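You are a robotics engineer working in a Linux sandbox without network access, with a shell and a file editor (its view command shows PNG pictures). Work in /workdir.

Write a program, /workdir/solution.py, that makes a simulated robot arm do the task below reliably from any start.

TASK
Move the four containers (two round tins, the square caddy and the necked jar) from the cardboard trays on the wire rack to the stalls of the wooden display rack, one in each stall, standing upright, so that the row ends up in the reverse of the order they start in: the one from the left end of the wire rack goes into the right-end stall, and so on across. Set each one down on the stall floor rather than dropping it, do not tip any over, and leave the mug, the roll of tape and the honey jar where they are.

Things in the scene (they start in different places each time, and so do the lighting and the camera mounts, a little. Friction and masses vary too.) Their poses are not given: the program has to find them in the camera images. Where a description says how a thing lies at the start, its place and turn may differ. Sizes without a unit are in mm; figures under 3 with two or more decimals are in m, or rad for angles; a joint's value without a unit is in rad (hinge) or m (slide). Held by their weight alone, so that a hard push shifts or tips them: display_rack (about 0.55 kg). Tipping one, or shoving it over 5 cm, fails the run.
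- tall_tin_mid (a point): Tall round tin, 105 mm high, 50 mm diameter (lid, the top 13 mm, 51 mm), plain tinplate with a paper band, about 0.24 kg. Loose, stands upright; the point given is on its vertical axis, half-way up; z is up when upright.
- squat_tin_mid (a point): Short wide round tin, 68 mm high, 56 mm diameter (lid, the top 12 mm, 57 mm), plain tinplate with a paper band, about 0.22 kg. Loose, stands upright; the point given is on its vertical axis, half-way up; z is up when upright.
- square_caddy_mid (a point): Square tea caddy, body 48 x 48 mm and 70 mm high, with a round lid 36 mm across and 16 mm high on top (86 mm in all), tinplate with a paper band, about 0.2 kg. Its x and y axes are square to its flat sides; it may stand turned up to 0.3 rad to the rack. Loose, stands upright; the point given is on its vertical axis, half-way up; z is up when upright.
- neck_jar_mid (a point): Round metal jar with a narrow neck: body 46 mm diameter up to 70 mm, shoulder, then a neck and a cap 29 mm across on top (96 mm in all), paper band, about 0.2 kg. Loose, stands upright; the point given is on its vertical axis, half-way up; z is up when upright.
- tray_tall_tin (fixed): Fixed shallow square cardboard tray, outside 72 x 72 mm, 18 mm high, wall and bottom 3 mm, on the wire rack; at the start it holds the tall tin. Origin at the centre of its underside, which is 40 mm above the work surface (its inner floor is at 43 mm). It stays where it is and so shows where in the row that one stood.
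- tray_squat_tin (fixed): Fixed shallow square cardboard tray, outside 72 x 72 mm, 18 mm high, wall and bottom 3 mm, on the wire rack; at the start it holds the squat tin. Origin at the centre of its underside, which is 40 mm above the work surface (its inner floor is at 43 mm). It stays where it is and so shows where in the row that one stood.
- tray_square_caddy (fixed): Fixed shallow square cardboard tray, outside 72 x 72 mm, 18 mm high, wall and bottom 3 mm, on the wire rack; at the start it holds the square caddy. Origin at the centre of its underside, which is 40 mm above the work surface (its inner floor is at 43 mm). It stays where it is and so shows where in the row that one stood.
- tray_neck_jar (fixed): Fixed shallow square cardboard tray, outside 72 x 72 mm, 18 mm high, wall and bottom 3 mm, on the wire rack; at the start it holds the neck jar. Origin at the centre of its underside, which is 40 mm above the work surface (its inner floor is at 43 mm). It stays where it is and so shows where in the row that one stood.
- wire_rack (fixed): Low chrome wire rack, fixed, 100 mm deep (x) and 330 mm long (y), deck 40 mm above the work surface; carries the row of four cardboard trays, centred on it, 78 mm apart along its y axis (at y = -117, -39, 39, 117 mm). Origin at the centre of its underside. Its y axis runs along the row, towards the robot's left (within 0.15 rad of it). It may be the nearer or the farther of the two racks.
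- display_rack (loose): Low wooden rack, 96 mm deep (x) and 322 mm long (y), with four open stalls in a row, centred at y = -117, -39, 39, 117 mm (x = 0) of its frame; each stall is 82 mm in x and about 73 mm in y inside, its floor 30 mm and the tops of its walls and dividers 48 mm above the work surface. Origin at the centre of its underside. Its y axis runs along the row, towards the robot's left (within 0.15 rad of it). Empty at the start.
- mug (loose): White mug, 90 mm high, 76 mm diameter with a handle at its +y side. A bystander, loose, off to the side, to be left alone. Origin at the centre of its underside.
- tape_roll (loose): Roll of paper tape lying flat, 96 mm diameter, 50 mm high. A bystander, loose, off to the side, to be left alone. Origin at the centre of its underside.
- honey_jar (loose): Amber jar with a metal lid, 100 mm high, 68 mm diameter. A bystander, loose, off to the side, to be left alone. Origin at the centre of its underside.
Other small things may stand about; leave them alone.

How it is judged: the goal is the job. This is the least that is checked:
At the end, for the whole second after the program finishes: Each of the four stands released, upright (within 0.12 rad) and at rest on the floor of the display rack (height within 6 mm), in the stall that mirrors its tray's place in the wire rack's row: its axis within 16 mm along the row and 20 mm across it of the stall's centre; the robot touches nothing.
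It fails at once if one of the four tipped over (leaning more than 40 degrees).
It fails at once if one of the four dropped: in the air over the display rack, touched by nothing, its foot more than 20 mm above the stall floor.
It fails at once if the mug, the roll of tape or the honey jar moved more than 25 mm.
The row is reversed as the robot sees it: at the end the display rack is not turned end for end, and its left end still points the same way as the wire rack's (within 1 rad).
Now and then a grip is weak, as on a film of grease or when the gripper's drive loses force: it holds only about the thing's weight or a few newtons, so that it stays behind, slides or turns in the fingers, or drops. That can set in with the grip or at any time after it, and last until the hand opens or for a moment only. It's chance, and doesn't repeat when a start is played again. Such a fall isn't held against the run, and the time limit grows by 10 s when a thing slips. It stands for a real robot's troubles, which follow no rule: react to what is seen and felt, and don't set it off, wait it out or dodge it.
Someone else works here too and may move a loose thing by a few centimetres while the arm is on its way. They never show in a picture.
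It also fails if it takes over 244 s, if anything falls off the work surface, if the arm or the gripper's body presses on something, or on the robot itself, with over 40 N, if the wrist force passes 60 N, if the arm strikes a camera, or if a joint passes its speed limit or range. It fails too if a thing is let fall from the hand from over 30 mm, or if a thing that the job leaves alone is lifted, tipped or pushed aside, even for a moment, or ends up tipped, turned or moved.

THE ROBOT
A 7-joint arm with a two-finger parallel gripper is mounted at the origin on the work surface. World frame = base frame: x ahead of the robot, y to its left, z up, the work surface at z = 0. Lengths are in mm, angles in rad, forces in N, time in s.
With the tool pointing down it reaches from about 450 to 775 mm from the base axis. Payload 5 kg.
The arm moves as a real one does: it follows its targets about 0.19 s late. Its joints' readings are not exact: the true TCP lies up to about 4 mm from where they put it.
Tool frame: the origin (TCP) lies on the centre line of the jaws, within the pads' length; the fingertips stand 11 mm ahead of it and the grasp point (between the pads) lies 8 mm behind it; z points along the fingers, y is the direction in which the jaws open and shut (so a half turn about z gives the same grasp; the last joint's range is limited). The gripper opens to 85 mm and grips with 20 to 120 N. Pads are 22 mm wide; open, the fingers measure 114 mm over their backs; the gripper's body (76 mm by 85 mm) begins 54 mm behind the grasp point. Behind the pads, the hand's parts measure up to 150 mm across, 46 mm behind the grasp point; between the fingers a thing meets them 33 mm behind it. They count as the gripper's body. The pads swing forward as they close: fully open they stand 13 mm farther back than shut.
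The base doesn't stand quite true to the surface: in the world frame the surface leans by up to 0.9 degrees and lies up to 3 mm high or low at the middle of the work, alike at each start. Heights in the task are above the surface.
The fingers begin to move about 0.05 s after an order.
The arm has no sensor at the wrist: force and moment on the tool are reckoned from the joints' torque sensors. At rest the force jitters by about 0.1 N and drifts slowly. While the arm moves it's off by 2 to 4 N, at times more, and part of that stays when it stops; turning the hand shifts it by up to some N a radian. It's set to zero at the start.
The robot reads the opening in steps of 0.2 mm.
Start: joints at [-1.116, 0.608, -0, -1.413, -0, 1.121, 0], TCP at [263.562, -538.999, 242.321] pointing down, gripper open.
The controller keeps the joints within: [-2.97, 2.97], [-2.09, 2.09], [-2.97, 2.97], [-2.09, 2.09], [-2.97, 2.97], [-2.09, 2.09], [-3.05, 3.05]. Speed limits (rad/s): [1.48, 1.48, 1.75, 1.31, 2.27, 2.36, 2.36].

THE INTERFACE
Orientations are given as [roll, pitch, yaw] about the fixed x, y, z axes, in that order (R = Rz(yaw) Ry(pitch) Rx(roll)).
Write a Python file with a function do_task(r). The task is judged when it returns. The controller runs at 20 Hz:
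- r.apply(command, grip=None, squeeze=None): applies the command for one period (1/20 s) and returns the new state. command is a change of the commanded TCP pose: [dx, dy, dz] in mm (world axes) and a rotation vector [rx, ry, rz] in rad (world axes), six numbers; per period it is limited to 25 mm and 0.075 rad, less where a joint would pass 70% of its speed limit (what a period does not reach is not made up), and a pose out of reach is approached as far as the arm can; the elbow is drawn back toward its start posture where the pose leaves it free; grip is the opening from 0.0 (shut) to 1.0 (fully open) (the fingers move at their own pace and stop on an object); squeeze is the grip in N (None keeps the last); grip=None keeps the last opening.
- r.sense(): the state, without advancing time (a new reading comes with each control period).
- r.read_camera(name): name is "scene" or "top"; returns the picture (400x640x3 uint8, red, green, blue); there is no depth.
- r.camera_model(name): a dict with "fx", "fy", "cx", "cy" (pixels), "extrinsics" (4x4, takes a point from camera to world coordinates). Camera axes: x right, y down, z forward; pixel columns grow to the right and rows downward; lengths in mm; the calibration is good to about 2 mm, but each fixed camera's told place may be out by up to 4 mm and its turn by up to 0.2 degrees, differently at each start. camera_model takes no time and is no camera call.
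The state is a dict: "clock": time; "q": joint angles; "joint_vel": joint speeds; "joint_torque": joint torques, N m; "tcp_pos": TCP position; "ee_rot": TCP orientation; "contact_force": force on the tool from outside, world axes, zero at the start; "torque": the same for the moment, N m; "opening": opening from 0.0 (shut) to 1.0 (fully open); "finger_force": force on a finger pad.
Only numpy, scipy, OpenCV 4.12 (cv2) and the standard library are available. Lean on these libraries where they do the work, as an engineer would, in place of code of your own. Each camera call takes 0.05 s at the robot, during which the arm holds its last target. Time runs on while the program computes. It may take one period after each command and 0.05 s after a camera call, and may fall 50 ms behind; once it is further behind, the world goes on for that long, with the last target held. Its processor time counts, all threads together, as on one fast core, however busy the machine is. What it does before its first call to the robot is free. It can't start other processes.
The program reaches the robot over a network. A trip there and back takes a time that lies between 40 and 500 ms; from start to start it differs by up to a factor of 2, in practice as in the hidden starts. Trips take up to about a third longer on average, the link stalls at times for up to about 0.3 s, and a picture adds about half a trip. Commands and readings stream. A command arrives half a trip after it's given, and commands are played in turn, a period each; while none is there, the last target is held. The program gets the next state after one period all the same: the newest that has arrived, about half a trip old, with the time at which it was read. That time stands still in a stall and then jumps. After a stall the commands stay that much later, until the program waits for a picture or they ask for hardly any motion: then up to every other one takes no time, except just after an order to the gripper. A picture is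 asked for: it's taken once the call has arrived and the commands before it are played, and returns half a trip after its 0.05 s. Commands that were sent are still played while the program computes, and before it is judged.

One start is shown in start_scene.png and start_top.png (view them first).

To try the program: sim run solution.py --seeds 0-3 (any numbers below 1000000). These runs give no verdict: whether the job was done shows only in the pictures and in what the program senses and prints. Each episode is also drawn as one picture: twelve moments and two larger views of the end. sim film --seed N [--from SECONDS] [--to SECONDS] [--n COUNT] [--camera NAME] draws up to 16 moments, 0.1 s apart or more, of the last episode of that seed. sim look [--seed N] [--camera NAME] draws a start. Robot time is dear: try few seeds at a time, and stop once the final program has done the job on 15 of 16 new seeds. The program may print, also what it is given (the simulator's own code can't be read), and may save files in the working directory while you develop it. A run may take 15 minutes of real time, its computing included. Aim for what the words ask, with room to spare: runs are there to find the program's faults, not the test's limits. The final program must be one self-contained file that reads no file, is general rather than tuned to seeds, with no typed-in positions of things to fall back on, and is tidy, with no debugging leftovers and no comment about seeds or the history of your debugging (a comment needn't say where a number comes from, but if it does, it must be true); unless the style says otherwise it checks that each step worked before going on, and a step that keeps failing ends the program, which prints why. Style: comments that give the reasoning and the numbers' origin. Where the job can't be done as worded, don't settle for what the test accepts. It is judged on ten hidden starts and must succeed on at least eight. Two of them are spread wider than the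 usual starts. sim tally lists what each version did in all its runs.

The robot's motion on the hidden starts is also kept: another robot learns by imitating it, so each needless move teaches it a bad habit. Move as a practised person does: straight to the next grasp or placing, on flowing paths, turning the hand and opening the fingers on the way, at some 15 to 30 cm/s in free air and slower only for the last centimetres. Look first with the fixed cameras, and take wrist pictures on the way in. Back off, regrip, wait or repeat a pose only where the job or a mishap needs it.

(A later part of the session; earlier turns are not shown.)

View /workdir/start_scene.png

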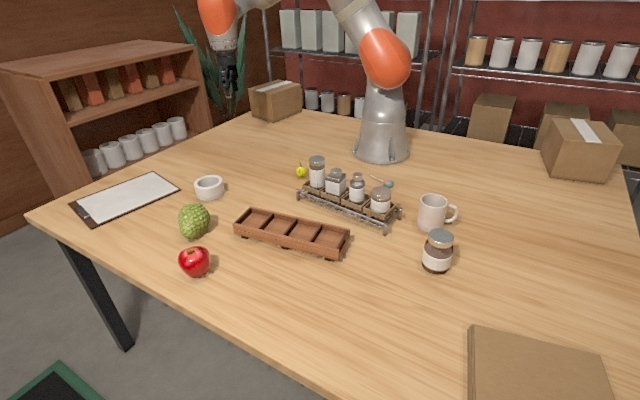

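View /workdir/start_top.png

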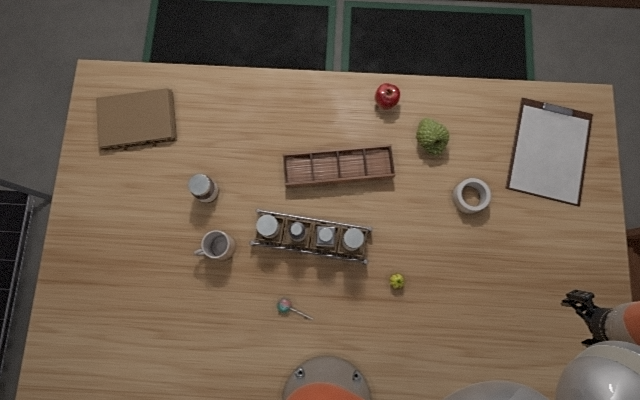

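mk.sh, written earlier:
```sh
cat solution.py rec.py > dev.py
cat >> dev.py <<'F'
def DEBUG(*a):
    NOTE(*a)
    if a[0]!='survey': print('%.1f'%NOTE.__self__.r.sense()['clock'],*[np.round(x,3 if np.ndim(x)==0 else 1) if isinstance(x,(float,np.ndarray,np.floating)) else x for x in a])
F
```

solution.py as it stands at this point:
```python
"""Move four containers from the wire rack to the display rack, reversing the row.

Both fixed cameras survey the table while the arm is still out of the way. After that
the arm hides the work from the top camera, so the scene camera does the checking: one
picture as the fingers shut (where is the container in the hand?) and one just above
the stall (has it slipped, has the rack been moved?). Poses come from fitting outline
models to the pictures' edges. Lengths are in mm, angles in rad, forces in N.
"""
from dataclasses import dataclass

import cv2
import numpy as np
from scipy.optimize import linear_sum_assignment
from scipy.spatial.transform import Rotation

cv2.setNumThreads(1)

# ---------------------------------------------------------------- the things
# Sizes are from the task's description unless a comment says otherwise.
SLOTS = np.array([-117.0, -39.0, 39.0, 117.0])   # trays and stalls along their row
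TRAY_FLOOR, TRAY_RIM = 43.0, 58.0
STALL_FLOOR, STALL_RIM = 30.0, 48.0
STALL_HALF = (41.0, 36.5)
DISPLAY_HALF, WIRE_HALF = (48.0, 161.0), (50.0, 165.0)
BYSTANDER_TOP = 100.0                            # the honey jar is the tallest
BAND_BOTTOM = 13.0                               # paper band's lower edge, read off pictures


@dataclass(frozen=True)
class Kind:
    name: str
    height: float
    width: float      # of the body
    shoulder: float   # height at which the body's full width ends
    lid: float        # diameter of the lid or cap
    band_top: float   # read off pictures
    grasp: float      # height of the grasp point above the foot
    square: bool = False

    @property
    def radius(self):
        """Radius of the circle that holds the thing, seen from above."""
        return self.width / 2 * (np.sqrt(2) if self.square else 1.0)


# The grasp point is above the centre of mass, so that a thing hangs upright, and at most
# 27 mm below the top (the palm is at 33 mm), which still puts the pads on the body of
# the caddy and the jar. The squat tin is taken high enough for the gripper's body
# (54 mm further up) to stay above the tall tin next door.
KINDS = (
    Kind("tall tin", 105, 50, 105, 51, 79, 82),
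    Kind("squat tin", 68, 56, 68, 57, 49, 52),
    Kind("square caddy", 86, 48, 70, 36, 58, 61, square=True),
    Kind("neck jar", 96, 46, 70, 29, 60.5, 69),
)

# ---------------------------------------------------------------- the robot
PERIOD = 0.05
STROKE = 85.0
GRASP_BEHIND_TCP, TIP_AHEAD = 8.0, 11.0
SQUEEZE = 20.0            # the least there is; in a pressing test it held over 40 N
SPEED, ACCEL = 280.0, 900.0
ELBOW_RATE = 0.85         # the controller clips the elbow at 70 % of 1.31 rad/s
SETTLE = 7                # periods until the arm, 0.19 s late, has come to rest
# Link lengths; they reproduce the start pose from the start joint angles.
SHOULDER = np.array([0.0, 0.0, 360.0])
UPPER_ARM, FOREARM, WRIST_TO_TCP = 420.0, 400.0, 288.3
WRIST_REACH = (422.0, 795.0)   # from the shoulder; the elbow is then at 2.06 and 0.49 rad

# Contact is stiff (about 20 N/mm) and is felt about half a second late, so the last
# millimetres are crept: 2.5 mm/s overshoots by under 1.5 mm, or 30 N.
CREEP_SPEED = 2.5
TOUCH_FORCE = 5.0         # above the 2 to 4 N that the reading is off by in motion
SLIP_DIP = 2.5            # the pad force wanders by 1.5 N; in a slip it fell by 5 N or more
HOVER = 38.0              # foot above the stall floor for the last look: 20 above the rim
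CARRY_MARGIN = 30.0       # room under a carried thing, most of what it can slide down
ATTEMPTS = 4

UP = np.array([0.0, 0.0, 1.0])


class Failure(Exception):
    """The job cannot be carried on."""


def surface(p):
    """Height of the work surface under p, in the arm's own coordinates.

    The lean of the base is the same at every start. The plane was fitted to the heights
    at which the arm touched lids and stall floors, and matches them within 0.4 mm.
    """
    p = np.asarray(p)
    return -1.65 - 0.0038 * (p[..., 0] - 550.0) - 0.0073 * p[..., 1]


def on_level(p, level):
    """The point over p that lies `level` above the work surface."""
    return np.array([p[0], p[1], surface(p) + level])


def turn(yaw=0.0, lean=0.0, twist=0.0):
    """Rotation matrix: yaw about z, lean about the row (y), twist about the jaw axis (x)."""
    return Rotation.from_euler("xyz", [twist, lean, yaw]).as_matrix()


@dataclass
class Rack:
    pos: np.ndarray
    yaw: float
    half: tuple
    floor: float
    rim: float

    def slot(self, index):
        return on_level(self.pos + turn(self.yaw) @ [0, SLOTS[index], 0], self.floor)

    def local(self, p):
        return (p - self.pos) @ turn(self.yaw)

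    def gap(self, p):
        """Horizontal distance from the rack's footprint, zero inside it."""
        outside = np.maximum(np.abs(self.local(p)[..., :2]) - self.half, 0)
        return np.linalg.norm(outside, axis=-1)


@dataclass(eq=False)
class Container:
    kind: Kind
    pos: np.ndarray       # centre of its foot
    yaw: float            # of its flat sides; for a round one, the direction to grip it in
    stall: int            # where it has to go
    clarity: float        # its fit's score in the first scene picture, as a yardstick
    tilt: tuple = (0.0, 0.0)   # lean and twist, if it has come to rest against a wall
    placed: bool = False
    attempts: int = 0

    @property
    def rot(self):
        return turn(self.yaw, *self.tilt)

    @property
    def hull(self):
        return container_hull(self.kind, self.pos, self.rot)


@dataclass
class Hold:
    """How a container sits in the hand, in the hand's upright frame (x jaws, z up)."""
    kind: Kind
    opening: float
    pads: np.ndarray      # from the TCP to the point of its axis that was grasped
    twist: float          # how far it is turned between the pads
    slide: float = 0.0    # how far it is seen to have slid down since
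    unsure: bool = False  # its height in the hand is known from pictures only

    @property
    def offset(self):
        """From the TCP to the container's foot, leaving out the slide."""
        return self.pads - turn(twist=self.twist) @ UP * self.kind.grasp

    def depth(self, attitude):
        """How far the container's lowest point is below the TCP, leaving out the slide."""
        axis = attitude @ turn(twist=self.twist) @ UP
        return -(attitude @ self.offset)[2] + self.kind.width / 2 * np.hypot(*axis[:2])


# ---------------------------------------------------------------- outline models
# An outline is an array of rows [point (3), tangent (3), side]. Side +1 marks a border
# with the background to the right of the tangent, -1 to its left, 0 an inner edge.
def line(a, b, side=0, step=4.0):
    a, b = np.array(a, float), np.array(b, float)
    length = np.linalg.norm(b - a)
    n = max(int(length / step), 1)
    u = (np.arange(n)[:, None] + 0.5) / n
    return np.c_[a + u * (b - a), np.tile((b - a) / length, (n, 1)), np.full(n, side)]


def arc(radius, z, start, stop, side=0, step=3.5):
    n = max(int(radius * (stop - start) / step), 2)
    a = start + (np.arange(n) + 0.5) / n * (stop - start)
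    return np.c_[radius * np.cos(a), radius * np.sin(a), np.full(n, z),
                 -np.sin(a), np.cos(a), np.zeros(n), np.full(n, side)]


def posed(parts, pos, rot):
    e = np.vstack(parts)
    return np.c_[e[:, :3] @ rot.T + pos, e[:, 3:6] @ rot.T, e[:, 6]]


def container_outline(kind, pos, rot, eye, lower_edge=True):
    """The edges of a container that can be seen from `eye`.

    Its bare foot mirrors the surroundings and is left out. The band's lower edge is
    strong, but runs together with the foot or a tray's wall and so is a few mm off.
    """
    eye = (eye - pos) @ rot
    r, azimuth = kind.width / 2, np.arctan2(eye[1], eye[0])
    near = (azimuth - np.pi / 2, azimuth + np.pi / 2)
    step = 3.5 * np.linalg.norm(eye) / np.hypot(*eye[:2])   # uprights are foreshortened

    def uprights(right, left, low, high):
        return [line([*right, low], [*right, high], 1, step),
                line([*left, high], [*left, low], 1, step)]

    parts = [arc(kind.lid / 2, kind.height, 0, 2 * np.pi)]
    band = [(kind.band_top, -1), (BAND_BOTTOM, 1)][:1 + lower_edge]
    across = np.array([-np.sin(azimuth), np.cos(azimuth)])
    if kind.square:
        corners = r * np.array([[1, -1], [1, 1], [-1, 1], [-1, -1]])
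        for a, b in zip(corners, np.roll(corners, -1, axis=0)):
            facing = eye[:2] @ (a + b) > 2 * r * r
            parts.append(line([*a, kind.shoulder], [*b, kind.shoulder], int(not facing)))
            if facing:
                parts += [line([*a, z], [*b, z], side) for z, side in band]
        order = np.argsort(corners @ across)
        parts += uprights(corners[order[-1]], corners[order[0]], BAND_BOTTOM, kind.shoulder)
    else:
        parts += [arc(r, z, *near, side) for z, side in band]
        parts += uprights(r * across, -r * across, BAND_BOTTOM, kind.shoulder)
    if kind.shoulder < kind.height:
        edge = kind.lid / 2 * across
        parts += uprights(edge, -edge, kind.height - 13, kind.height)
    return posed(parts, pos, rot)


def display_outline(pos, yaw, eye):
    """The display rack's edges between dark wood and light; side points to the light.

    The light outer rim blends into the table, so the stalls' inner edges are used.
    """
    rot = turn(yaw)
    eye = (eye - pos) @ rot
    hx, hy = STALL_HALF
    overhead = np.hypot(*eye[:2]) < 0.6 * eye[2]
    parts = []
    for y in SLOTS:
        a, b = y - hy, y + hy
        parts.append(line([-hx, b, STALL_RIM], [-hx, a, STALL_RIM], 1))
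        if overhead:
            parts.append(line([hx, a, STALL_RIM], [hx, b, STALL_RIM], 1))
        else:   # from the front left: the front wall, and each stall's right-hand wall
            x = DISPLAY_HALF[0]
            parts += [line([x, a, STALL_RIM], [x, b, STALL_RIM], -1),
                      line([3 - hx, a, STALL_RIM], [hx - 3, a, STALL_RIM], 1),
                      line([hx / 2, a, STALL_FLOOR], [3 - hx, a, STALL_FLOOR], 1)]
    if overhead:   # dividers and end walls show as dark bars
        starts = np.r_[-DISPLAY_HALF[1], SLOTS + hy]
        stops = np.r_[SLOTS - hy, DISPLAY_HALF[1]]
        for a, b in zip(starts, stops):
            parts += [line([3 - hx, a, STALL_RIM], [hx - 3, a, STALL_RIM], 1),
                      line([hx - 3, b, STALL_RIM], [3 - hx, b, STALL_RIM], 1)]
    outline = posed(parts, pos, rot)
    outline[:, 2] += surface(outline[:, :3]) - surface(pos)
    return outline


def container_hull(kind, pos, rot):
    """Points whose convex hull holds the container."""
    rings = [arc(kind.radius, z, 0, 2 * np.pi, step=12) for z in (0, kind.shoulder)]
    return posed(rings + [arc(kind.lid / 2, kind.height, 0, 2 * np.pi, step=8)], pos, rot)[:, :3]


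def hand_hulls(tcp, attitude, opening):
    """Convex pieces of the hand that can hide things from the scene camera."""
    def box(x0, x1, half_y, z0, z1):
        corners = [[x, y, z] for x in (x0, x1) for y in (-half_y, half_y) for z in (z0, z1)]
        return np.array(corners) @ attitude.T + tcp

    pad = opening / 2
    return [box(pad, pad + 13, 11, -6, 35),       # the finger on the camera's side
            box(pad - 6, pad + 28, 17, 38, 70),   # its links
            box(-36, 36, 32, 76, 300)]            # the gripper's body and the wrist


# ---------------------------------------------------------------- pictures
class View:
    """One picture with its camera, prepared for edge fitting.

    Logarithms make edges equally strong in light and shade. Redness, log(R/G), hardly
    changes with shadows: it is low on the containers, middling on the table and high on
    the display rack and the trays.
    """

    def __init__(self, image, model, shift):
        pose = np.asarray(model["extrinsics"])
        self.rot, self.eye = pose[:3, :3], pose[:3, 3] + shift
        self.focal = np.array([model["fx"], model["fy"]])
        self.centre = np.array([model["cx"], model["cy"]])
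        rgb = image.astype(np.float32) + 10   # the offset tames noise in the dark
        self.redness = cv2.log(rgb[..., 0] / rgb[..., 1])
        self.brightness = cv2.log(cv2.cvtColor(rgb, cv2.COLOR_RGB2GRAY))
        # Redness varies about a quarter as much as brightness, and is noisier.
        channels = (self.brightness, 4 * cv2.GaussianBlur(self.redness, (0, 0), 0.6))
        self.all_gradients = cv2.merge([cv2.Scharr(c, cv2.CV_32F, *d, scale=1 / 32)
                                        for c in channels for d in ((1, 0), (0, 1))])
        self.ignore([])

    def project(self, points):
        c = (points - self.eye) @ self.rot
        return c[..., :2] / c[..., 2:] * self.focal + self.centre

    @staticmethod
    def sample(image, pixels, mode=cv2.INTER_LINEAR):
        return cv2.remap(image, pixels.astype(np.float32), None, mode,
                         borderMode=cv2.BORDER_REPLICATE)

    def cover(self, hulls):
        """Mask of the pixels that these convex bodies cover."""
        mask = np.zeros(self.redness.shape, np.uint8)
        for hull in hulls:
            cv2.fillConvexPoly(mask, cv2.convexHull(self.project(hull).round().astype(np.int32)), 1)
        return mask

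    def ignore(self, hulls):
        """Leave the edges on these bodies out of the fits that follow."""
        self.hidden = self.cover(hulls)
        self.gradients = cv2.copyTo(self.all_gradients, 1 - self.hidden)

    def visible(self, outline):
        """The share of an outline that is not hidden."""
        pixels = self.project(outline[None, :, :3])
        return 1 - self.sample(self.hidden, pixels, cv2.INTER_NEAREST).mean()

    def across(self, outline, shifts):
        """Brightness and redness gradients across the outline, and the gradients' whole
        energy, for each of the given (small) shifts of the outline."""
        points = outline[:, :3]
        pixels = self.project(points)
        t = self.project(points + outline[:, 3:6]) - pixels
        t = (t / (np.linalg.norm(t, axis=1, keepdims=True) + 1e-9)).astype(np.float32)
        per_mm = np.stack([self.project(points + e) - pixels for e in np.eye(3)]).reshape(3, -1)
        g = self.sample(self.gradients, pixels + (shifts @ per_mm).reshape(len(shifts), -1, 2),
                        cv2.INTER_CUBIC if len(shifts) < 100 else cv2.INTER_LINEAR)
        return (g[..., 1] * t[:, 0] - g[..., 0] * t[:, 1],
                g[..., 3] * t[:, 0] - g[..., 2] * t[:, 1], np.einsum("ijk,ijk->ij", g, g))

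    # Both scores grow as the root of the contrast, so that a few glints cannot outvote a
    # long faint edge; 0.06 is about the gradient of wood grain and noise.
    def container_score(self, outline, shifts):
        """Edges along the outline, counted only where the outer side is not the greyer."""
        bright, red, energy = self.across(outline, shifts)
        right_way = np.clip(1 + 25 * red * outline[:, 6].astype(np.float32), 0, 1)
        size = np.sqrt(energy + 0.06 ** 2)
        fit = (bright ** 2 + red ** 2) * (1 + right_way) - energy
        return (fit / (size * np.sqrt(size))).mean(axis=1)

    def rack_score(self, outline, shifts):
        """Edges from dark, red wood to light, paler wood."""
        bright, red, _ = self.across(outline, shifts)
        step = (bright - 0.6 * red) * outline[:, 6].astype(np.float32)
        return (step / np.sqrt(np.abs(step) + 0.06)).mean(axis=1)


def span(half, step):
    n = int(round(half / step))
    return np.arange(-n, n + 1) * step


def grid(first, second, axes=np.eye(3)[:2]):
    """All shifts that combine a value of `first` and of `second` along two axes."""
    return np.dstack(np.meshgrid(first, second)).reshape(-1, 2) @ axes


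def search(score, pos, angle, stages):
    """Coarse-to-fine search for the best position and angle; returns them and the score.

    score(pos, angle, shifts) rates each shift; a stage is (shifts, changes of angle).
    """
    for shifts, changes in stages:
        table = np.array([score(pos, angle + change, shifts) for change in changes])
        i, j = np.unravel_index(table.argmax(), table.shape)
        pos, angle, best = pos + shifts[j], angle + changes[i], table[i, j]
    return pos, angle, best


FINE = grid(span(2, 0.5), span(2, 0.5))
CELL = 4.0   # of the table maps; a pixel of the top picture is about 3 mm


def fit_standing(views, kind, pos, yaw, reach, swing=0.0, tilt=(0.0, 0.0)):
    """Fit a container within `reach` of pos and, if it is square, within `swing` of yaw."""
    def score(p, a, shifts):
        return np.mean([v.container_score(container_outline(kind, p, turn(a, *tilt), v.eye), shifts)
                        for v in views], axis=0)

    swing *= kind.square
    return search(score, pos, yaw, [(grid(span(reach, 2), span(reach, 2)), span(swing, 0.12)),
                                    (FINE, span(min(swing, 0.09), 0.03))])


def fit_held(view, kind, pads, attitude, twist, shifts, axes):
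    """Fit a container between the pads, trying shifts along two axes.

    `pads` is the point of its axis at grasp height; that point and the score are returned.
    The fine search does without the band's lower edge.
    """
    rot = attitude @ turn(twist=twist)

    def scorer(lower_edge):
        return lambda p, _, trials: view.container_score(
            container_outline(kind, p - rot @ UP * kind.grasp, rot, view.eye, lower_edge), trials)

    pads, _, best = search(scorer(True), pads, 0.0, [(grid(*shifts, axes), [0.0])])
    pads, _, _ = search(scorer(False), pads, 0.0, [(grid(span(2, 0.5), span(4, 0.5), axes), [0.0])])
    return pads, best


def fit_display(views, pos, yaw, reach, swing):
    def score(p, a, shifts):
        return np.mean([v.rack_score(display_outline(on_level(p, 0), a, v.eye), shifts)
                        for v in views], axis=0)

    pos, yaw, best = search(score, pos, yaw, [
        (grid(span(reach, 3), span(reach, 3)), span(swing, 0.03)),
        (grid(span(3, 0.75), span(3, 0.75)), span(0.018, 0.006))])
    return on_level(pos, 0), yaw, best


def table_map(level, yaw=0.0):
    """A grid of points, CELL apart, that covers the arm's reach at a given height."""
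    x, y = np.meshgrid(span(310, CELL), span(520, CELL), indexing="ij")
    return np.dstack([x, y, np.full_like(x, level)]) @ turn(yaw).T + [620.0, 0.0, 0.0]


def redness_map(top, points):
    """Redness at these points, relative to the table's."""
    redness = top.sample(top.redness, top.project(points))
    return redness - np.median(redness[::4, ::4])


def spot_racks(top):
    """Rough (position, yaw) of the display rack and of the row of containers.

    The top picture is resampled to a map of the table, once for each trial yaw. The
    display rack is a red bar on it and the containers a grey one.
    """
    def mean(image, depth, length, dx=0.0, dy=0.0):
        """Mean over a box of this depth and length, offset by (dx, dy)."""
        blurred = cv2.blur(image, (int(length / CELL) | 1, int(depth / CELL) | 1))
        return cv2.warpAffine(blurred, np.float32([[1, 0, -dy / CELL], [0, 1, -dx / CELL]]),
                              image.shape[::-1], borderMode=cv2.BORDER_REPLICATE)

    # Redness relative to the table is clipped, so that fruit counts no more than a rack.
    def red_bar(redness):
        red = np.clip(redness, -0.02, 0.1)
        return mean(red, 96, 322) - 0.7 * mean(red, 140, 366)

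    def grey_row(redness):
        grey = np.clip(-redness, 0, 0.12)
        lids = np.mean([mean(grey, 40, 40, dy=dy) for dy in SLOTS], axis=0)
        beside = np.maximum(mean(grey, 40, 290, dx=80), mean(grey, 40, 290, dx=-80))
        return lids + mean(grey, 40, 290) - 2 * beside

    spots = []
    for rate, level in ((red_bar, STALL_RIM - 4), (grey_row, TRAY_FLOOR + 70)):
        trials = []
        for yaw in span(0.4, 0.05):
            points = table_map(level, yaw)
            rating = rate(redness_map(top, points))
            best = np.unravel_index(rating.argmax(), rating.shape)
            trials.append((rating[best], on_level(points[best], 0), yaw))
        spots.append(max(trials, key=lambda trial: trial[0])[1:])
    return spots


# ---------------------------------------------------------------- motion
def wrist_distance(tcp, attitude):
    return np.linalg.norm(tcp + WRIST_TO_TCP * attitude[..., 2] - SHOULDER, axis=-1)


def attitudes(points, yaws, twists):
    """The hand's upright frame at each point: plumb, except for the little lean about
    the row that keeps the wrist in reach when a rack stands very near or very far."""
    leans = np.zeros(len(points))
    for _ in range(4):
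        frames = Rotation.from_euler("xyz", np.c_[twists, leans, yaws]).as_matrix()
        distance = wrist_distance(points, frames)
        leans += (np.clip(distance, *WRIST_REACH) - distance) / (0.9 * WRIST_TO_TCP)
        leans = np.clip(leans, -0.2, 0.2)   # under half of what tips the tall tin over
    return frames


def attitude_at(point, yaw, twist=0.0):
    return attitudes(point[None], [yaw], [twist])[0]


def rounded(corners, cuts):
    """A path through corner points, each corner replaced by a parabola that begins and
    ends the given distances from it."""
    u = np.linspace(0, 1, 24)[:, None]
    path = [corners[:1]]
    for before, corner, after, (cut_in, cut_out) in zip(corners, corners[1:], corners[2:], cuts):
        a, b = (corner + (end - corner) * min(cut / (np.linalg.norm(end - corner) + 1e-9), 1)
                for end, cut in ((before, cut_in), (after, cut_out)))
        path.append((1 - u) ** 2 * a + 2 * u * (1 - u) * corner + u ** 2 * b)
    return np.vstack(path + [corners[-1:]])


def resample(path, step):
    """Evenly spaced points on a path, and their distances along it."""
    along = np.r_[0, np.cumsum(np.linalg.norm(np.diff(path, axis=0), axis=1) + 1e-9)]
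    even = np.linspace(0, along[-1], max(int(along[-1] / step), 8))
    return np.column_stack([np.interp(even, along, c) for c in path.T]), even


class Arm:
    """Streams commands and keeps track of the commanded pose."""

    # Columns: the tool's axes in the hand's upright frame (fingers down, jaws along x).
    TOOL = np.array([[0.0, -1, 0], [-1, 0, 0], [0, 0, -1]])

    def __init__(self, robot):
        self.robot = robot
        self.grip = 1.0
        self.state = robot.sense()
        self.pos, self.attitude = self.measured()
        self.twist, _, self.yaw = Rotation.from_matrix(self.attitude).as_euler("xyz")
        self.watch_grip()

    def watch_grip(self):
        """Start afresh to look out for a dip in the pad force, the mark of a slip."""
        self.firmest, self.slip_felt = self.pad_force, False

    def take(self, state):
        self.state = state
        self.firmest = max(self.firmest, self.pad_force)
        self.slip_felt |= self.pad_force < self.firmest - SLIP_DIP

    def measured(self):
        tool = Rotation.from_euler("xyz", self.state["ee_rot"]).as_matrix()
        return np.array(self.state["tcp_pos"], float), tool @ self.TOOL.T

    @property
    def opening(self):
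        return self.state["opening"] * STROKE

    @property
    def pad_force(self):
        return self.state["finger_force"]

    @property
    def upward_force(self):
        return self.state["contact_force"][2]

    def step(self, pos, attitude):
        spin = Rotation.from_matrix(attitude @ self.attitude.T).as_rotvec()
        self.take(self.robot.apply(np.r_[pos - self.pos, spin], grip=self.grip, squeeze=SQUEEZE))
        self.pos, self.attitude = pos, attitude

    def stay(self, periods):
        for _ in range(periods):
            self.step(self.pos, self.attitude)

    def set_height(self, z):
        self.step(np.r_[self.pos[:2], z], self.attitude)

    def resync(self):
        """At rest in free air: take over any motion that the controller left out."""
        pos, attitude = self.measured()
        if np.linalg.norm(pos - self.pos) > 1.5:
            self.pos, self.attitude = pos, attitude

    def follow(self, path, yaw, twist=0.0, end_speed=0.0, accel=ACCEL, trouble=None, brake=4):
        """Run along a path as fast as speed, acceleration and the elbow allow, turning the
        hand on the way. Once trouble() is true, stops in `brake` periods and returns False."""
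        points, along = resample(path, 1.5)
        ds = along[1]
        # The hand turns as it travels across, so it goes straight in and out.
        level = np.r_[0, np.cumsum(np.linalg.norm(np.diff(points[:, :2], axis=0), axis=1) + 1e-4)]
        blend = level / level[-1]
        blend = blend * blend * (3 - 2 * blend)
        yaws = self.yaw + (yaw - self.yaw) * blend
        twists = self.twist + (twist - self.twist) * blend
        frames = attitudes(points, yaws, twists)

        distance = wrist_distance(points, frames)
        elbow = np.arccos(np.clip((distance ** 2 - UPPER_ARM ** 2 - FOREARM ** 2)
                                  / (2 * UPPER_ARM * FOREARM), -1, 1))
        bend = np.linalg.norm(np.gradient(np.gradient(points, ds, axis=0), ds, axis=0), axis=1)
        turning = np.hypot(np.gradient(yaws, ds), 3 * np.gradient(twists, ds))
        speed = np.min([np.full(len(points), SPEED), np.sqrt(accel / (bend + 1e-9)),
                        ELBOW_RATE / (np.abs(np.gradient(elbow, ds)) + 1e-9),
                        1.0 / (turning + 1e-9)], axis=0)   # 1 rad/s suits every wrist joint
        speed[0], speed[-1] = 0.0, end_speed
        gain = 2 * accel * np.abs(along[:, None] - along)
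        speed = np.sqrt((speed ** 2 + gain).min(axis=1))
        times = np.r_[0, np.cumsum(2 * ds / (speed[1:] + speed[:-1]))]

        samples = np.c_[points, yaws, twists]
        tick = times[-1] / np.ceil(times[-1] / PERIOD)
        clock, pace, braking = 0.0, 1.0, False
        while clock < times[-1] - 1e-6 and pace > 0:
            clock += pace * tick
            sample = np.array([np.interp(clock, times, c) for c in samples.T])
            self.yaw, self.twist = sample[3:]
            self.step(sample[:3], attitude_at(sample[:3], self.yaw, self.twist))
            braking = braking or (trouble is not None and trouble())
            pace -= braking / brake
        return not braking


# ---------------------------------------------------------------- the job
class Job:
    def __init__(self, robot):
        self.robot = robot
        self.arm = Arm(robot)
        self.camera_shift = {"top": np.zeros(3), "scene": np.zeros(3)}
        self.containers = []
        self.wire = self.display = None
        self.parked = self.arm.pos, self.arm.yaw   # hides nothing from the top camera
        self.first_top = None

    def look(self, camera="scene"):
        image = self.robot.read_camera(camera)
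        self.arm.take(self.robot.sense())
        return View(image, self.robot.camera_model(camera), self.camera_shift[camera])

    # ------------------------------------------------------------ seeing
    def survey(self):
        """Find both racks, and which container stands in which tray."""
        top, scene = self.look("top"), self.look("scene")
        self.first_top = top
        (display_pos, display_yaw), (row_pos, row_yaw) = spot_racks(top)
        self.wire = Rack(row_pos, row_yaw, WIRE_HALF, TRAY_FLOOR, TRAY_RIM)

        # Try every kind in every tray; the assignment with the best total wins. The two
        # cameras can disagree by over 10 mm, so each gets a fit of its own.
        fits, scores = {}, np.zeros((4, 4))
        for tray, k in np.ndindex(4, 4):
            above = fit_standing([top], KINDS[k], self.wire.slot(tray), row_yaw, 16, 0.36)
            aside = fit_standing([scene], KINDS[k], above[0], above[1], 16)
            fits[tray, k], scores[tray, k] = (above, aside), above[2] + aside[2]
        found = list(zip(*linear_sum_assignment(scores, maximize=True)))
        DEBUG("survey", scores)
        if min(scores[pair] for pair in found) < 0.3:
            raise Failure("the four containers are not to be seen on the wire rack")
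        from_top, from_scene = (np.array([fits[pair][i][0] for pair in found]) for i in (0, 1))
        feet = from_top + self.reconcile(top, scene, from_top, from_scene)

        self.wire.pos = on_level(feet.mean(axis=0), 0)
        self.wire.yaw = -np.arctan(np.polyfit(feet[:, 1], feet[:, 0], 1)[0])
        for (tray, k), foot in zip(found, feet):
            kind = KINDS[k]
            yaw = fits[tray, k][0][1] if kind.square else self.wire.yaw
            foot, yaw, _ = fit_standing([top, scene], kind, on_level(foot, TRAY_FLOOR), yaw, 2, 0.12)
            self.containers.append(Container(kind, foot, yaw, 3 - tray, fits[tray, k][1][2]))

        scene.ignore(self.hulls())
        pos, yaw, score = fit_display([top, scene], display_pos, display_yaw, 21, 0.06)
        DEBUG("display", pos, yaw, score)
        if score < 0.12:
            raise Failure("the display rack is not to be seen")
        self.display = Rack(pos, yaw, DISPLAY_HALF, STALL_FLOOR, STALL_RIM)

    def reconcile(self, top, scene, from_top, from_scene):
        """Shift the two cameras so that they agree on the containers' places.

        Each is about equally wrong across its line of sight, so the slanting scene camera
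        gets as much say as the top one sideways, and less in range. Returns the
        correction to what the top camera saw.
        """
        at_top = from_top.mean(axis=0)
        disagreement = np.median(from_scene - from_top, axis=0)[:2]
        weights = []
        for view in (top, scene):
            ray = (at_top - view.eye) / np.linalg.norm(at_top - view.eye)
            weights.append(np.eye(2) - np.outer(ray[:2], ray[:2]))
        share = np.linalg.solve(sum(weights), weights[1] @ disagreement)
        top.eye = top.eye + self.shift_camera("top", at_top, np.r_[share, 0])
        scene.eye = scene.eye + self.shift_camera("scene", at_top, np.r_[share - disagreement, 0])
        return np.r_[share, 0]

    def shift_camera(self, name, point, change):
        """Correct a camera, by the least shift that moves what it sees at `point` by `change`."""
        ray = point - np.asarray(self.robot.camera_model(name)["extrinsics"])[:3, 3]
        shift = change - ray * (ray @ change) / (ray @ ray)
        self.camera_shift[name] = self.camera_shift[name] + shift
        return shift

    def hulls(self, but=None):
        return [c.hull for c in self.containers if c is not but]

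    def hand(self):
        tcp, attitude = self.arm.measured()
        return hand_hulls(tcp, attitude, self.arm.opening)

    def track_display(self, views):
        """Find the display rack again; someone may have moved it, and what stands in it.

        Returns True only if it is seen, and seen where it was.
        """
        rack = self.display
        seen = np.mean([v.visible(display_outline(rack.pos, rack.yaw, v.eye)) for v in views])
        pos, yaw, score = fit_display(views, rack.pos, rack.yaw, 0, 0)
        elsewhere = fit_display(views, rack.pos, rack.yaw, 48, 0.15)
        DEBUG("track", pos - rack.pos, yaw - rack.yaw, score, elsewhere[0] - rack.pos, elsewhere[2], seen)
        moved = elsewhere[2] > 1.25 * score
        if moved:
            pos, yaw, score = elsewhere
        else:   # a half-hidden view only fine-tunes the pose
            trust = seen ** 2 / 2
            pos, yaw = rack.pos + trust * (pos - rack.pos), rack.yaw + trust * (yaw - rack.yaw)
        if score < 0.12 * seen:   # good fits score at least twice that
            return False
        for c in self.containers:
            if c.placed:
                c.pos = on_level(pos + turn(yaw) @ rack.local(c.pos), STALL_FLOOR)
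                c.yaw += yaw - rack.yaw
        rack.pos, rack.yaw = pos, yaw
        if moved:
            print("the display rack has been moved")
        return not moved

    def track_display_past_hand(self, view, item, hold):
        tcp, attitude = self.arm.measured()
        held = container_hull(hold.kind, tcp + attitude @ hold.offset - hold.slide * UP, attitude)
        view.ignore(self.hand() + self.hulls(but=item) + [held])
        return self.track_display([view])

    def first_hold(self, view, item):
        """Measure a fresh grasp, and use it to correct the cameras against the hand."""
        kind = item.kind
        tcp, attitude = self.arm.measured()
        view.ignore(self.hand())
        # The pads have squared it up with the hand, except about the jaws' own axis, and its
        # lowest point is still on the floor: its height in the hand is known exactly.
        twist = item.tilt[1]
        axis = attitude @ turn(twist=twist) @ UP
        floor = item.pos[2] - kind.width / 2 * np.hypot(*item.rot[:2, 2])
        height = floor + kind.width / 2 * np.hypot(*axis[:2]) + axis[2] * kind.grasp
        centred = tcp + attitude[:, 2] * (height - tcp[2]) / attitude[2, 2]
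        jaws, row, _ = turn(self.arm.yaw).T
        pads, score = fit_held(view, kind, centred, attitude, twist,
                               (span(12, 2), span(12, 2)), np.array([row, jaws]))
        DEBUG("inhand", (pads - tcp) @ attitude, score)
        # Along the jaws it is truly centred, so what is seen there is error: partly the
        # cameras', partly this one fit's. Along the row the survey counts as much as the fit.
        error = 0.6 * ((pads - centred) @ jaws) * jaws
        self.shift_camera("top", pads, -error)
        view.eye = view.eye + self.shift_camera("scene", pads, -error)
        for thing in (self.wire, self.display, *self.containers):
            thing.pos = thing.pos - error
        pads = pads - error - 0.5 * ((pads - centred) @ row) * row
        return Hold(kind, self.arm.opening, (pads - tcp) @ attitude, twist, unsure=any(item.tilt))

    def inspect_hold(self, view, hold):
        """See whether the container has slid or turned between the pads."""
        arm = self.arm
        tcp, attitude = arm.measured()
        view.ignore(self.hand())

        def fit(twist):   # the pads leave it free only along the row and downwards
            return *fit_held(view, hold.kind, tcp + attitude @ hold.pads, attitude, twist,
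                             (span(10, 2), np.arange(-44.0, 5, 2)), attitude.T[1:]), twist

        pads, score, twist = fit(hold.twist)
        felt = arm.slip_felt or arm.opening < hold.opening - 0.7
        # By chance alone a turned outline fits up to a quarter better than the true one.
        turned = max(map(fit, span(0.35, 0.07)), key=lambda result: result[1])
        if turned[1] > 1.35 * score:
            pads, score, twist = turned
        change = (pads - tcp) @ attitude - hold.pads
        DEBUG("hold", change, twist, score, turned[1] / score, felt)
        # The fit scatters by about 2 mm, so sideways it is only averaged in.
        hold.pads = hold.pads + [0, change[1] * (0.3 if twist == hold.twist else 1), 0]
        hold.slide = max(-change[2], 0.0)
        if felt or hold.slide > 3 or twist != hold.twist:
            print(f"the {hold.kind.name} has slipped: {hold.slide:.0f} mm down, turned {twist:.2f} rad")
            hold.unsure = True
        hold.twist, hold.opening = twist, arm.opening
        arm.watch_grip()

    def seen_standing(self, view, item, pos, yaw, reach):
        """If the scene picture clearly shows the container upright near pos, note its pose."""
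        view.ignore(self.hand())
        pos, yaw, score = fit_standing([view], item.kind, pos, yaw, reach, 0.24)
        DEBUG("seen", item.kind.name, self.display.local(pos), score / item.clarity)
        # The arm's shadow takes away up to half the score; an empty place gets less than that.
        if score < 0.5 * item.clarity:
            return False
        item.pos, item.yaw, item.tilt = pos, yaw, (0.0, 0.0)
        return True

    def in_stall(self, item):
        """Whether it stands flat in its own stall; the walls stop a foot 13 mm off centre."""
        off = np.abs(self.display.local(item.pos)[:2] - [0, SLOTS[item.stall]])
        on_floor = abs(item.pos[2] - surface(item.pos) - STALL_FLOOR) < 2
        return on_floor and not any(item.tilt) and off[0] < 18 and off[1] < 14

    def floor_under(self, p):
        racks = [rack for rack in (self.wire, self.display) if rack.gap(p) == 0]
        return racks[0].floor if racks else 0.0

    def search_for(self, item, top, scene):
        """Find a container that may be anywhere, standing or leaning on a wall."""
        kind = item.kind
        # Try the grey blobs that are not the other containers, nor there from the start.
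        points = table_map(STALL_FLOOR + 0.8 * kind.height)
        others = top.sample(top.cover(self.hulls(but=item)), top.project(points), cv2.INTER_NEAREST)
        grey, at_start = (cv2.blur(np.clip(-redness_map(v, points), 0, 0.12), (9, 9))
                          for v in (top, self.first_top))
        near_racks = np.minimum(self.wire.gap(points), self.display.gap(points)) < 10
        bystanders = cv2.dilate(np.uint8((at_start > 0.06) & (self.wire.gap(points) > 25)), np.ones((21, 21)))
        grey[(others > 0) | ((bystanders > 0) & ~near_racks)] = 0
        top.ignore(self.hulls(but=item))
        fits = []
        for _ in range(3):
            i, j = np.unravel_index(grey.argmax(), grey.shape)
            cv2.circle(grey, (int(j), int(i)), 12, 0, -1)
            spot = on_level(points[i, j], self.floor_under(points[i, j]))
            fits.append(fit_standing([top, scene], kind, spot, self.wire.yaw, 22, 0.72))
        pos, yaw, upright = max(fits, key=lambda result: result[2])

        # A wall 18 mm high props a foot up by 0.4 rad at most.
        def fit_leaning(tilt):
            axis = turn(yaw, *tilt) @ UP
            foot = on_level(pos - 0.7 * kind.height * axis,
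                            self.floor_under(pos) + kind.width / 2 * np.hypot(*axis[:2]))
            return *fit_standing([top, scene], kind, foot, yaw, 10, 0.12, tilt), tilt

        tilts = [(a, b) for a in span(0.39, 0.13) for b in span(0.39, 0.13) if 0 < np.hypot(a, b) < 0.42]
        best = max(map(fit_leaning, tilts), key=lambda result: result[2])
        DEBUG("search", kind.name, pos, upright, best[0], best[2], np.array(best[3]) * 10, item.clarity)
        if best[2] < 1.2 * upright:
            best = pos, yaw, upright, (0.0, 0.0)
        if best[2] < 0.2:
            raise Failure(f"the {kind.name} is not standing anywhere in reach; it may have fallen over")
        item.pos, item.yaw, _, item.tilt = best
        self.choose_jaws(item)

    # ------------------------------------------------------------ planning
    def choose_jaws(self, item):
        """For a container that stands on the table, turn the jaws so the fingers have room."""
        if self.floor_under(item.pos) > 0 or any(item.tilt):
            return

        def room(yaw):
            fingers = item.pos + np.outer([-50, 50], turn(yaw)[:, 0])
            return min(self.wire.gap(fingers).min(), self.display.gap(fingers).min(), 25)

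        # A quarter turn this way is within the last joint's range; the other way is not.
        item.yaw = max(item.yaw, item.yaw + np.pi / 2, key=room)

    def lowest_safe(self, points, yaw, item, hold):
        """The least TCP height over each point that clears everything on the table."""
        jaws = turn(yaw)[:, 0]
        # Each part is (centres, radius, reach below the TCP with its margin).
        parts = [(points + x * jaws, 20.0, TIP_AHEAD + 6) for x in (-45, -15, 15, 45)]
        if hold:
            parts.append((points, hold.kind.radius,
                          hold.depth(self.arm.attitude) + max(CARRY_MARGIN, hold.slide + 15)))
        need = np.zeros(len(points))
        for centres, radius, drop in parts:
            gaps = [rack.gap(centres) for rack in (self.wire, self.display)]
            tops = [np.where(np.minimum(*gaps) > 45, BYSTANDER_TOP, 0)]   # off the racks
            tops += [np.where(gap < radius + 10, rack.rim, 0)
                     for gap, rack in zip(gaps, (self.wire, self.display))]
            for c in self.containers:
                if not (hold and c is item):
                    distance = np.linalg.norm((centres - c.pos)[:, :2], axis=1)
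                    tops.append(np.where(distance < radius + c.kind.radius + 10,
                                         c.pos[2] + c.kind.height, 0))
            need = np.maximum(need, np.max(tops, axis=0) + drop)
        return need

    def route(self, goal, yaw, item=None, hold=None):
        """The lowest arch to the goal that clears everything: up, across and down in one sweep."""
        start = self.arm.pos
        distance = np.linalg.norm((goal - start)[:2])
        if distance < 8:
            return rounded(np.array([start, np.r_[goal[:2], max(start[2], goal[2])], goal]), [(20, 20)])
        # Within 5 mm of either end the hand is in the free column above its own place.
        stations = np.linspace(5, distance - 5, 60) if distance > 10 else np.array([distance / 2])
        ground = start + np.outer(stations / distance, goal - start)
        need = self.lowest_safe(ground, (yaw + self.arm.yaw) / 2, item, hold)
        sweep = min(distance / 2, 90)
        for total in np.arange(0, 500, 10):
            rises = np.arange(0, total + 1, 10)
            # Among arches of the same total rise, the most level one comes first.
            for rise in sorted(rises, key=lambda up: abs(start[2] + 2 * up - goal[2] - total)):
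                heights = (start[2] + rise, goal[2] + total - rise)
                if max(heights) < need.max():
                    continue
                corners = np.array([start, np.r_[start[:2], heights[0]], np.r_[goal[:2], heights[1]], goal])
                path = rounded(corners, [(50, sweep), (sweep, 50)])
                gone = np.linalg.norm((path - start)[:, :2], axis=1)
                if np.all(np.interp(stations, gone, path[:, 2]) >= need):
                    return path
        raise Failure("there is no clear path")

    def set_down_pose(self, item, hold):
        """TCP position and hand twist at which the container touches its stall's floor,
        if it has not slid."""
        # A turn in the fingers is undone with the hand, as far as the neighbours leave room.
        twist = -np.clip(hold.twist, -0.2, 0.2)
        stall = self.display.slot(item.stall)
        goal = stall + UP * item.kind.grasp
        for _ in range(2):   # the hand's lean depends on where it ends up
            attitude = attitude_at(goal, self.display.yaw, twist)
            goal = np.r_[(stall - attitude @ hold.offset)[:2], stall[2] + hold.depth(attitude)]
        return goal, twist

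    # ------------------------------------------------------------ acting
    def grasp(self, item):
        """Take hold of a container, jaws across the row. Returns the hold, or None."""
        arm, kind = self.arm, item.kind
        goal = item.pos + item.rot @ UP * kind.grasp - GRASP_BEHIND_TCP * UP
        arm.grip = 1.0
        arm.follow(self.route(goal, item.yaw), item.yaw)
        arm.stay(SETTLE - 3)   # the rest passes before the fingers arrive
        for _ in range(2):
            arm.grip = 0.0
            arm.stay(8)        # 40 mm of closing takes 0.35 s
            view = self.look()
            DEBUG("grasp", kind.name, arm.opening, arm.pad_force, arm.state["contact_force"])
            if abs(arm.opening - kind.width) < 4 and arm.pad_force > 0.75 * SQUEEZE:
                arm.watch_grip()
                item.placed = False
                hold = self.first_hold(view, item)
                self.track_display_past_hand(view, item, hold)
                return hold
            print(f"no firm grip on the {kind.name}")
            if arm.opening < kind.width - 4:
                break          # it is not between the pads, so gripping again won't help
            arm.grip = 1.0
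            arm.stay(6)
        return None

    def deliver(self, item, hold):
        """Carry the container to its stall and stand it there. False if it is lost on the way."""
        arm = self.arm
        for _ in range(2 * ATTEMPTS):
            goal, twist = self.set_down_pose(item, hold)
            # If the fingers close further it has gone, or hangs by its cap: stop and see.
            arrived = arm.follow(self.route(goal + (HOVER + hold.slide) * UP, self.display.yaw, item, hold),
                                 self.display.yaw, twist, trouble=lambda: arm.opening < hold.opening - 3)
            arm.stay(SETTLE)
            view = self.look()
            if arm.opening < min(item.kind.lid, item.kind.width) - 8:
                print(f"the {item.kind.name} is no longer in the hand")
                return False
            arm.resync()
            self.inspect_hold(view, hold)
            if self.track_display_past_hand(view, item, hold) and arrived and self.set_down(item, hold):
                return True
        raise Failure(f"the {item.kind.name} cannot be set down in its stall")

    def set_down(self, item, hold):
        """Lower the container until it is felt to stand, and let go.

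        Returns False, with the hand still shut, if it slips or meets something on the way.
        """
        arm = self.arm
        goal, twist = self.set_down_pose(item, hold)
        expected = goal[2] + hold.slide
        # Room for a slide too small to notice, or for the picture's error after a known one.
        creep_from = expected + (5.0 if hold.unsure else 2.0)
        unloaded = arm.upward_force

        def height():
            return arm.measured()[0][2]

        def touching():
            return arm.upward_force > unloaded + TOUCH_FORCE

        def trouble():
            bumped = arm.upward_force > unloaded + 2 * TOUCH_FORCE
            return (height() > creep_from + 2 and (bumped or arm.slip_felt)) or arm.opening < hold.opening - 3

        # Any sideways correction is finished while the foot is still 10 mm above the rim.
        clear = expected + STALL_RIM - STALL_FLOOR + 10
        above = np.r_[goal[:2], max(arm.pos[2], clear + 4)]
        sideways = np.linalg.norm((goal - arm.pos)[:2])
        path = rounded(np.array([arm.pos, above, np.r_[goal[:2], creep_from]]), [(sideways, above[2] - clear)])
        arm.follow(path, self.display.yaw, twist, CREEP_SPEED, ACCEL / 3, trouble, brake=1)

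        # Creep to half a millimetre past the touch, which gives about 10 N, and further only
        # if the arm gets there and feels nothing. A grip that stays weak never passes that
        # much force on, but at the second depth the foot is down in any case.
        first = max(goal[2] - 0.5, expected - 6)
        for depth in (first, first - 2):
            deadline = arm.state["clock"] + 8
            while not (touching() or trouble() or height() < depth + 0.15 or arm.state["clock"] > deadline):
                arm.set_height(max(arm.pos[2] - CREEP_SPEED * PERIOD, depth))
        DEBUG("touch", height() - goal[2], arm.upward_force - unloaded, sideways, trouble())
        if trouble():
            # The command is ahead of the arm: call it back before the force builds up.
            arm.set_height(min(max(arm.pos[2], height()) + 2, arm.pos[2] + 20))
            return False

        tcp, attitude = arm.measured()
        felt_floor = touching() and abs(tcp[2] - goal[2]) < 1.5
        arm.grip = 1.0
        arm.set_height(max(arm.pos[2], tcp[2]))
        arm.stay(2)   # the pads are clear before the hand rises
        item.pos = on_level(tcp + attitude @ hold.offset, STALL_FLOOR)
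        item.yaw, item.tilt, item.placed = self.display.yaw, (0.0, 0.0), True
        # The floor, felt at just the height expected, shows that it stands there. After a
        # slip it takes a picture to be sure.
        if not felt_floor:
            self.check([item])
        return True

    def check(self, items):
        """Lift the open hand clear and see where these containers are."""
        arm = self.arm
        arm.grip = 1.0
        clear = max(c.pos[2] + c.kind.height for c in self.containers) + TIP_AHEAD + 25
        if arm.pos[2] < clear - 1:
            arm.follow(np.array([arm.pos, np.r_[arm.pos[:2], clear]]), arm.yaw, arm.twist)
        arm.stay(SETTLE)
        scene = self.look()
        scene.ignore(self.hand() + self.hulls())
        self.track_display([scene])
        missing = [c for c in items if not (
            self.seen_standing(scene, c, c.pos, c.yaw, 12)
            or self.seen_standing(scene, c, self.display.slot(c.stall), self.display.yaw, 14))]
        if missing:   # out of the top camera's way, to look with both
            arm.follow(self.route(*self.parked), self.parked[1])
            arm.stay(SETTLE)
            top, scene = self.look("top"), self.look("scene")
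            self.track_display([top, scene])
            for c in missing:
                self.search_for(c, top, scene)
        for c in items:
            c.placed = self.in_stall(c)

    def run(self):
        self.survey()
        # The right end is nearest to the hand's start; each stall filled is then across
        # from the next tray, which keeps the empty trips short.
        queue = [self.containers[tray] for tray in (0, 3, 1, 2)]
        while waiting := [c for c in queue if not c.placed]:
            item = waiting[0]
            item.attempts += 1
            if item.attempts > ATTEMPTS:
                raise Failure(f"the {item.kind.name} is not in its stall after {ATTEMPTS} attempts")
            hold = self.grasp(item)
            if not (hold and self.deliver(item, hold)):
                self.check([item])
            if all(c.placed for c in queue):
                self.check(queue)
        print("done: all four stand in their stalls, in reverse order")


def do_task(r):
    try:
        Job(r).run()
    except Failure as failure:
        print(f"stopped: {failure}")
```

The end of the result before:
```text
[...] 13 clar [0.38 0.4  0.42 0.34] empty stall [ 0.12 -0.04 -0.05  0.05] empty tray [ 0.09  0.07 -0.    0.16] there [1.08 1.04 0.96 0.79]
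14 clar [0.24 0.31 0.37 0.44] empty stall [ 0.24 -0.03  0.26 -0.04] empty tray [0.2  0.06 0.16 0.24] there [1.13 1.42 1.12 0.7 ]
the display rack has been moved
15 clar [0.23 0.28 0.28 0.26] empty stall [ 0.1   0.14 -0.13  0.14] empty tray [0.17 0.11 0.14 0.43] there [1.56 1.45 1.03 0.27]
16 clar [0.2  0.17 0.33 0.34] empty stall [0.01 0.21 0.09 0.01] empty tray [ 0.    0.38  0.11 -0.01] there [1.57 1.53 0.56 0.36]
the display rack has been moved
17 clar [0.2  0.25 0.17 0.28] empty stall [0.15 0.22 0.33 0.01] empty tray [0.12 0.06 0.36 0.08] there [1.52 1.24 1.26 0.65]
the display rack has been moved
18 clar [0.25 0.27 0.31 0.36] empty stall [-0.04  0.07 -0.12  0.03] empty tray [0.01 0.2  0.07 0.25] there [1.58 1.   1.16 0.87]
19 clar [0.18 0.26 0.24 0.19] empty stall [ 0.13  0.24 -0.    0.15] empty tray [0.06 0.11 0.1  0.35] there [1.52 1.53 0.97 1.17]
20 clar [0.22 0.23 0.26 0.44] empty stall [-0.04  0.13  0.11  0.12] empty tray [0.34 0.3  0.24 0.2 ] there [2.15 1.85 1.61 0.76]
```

```bash
cd /workdir; python3 - <<'E'
s=open('solution.py').read()
def rep(a,b):
    global s
    assert s.count(a)==1,(s.count(a),a)
    s=s.replace(a,b)
rep("    clarity: float        # its fit's score in the first scene picture, as a yardstick\n","")
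rep(", 3 - tray, fits[tray, k][1][2]))",", stall=3 - tray))")
rep(", score / item.clarity)",", score)")
rep(", item.clarity)",")")
rep('''        # The arm's shadow takes away up to half the score; an empty place gets less than that.
        if score < 0.5 * item.clarity:''','''        # In recorded pictures an empty place scored up to 0.11 and a container 0.12 to 0.5.
        # One that was felt to stand there gets the benefit of the doubt.
        if score < (0.11 if item.placed else 0.15):''')
open('solution.py','w').write(s)
E
cat > inject.py <<'E'

_MODE=[None];_cnt={'g':0}
_ap=_Rec.apply
_loose=[0,0,0.]
def _apply(s,c,grip=None,squeeze=None):
    if _loose[0]>0: _loose[0]-=1
    elif _loose[1]>0:
        _loose[1]-=1
        if grip==0.: grip=_loose[2]
    return _ap(s,c,grip,squeeze)
_Rec.apply=_apply
_del,_sd,_sp=Job.deliver,Job.set_down,Job.set_down_pose
_off=[0.]
def _deliver(self,item,hold):
    _cnt['g']+=1;m=PLAN.get(_cnt['g']);_MODE[0]=m;w=(hold.opening+2)/85;_off[0]=0
    if m: print('INJECT',m,item.kind.name)
    if m=='stay': _loose[:]=[0,14,w]
    if m=='slide': _loose[:]=[0,7,w]
    if m=='early': _loose[:]=[7,10,w]
    return _del(self,item,hold)
def _set_down(self,item,hold):
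    m=_MODE[0];_MODE[0]=None;a=self.arm
    if m in('drop','lean'):
        g,_=self.set_down_pose(item,hold)
        a.follow(np.array([a.pos,g+turn(self.display.yaw)@[0,(36.5-item.kind.width/2+6)*(m=='lean'),19.5]]),a.yaw);a.stay(6)
        _loose[:]=[0,8,1.];a.stay(24);return False
    return _sd(self,item,hold)
Job.deliver,Job.set_down=_deliver,_set_down
E
sh mk.sh; (cat dev.py inject.py; echo "PLAN={1:'stay',3:'slide',4:'drop',5:'lean'}") > inj.py; sim run inj.py --seeds 6,12 | grep -v -e track -e drawn
```

```text
seed 6: ran (63.48 s, 2.58 s of it while the program computed)
  peaks (forces smoothed over 0.04 s; joint_speed as a share of its limit): {'wrist_N': 28.53, 'joint_speed': 0.63}
  printed:
    1.7 display [710.7  10.3  -2.3] -0.05 0.541
    5.5 grasp tall tin 49.859 21.128 [-0.3 -1.7  1.4]
    5.5 inhand [ 0.5 -2.   8. ] 0.13
    INJECT stay tall tin
    the tall tin is no longer in the hand
    9.6 seen tall tin [-164.6 -125.1   44.5] 0.076
    9.6 seen tall tin [ 15.3 131.3  29.1] 0.013
    14.6 search tall tin [ 542.5 -109.5   42.2] 0.357 [ 542.1 -121.5   45.5] 0.257 [ 0.  -1.3]
    18.6 grasp tall tin 50.1 19.569 [-2.4 -0.6 13.7]
    18.6 inhand [ 0.5 -1.   7.7] 0.135
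    21.9 hold [-0.   3.   0.5] 0.0 0.178 1.0 False
    24.1 touch 0.314 6.011 0.9 False
    27.2 grasp square caddy 47.21 30.617 [ 2.2 -2.1  4.2]
    27.2 inhand [1.5 1.  7.9] 0.105
    INJECT slide square caddy
    the square caddy is no longer in the hand
    30.8 seen square caddy [-165.   105.    42.8] 0.274
    33.1 grasp square caddy 48.173 20.178 [-0.8 -1.3 10.2]
    33.1 inhand [0.5 0.  7.8] 0.124
    INJECT drop square caddy
    36.4 hold [-0. -3.  1.] 0.0 0.089 1.052 False
    39.8 hold [ -0.  -9. -31.] 0.0 0.132 1.028 True
    the square caddy has slipped: 31 mm down, turned 0.00 rad
    44.0 touch 30.194 6.346 2.901 False
    45.9 seen square caddy [  -0.7 -124.    30.9] 0.219
    48.8 grasp squat tin 55.881 19.396 [-1.9 -0.3 12.1]
    48.8 inhand [1.5 0.5 7.8] 0.181
    INJECT lean squat tin
    51.5 hold [-0.   2.5  3. ] 0.0 0.167 1.0 False
    the squat tin is no longer in the hand
    56.6 seen squat tin [-148.   -52.2   43.9] 0.057
    56.6 seen squat tin [-0.3 24.  29.7] 0.087
    61.9 search squat tin [709.   39.   27.4] 0.1 [722.2  40.5  34.6] 0.15 [-2.6  0. ]
    stopped: the squat tin is not standing anywhere in reach; it may have fallen over
    log 21
seed 12: ran (69.04 s, 2.77 s of it while the program computed)
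  peaks (forces smoothed over 0.04 s; joint_speed as a share of its limit): {'wrist_N': 40.49, 'joint_speed': 0.64}
  printed:
    1.6 display [498.9 154.4  -2.6] -0.118 0.486
    5.7 grasp tall tin 50.1 19.886 [-5.2  1.   9.8]
    5.7 inhand [ 2.5 -0.   7.7] 0.138
    INJECT stay tall tin
    the tall tin is no longer in the hand
    9.7 seen tall tin [ 179.2 -205.8   44.1] 0.207
    12.5 grasp tall tin 50.1 20.147 [-2.5  1.3  4.9]
    12.5 inhand [1.  1.  7.8] 0.131
    16.0 hold [-0.   1.  -0.5] 0.0 0.214 1.0 False
    18.4 touch 0.133 5.313 0.614 False
    21.5 grasp neck jar 44.801 20.315 [-2.6  0.6  6. ]
    21.5 inhand [1.  1.5 7.7] 0.194
    INJECT slide neck jar
    the neck jar is no longer in the hand
    25.0 seen neck jar [172.9  29.2  42.3] 0.383
    27.2 grasp neck jar 44.801 20.007 [-4.4  1.9  7. ]
    27.2 inhand [1.  0.5 7.7] 0.189
    INJECT drop neck jar
    30.4 hold [ 0.   0.  -2.5] 0.0 0.129 1.09 False
    33.8 hold [  0.    0.5 -25.5] 0.0 0.261 1.0 True
    the neck jar has slipped: 25 mm down, turned 0.00 rad
    35.4 hold [  0.    0.5 -25. ] 0.0 0.166 1.034 False
    the neck jar has slipped: 25 mm down, turned 0.00 rad
    39.3 touch 23.924 6.647 0.408 False
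    41.2 seen neck jar [   1.4 -116.3   30.9] 0.31
    43.9 grasp squat tin 55.881 19.914 [-3.3  0.8  7.5]
    43.9 inhand [0.  0.  7.7] 0.122
    INJECT lean squat tin
    47.0 hold [ 0.   1.5 -1. ] 0.0 0.19 1.0 False
    the squat tin is no longer in the hand
    52.2 seen squat tin [ 161.9 -119.2   43.4] 0.006
    52.2 seen squat tin [-3.4 25.  29.7] 0.153
    54.9 grasp square caddy 47.451 22.027 [-2.6  1.4  5.6]
    54.9 inhand [0.  1.5 7.8] 0.184
    57.8 hold [ 0.  -0.5 -1. ] 0.0 0.124 1.0 False
    60.4 touch 0.127 5.889 0.064 False
    62.5 seen tall tin [  2.7 119.3  29.1] 0.4
    62.5 seen neck jar [   0.5 -116.9   30.9] 0.236
    62.5 seen squat tin [-18.1  30.4  29.8] 0.077
    62.5 seen squat tin [14.6 52.2 29.7] 0.103
    62.5 seen square caddy [  2.2 -37.2  30.3] 0.249
    67.5 search squat tin [484.5  36.   28.5] 0.156 [493.   27.8  33.5] 0.178 [-1.3 -1.3]
    stopped: the squat tin is not standing anywhere in reach; it may have fallen over
    log 22
2 run
```

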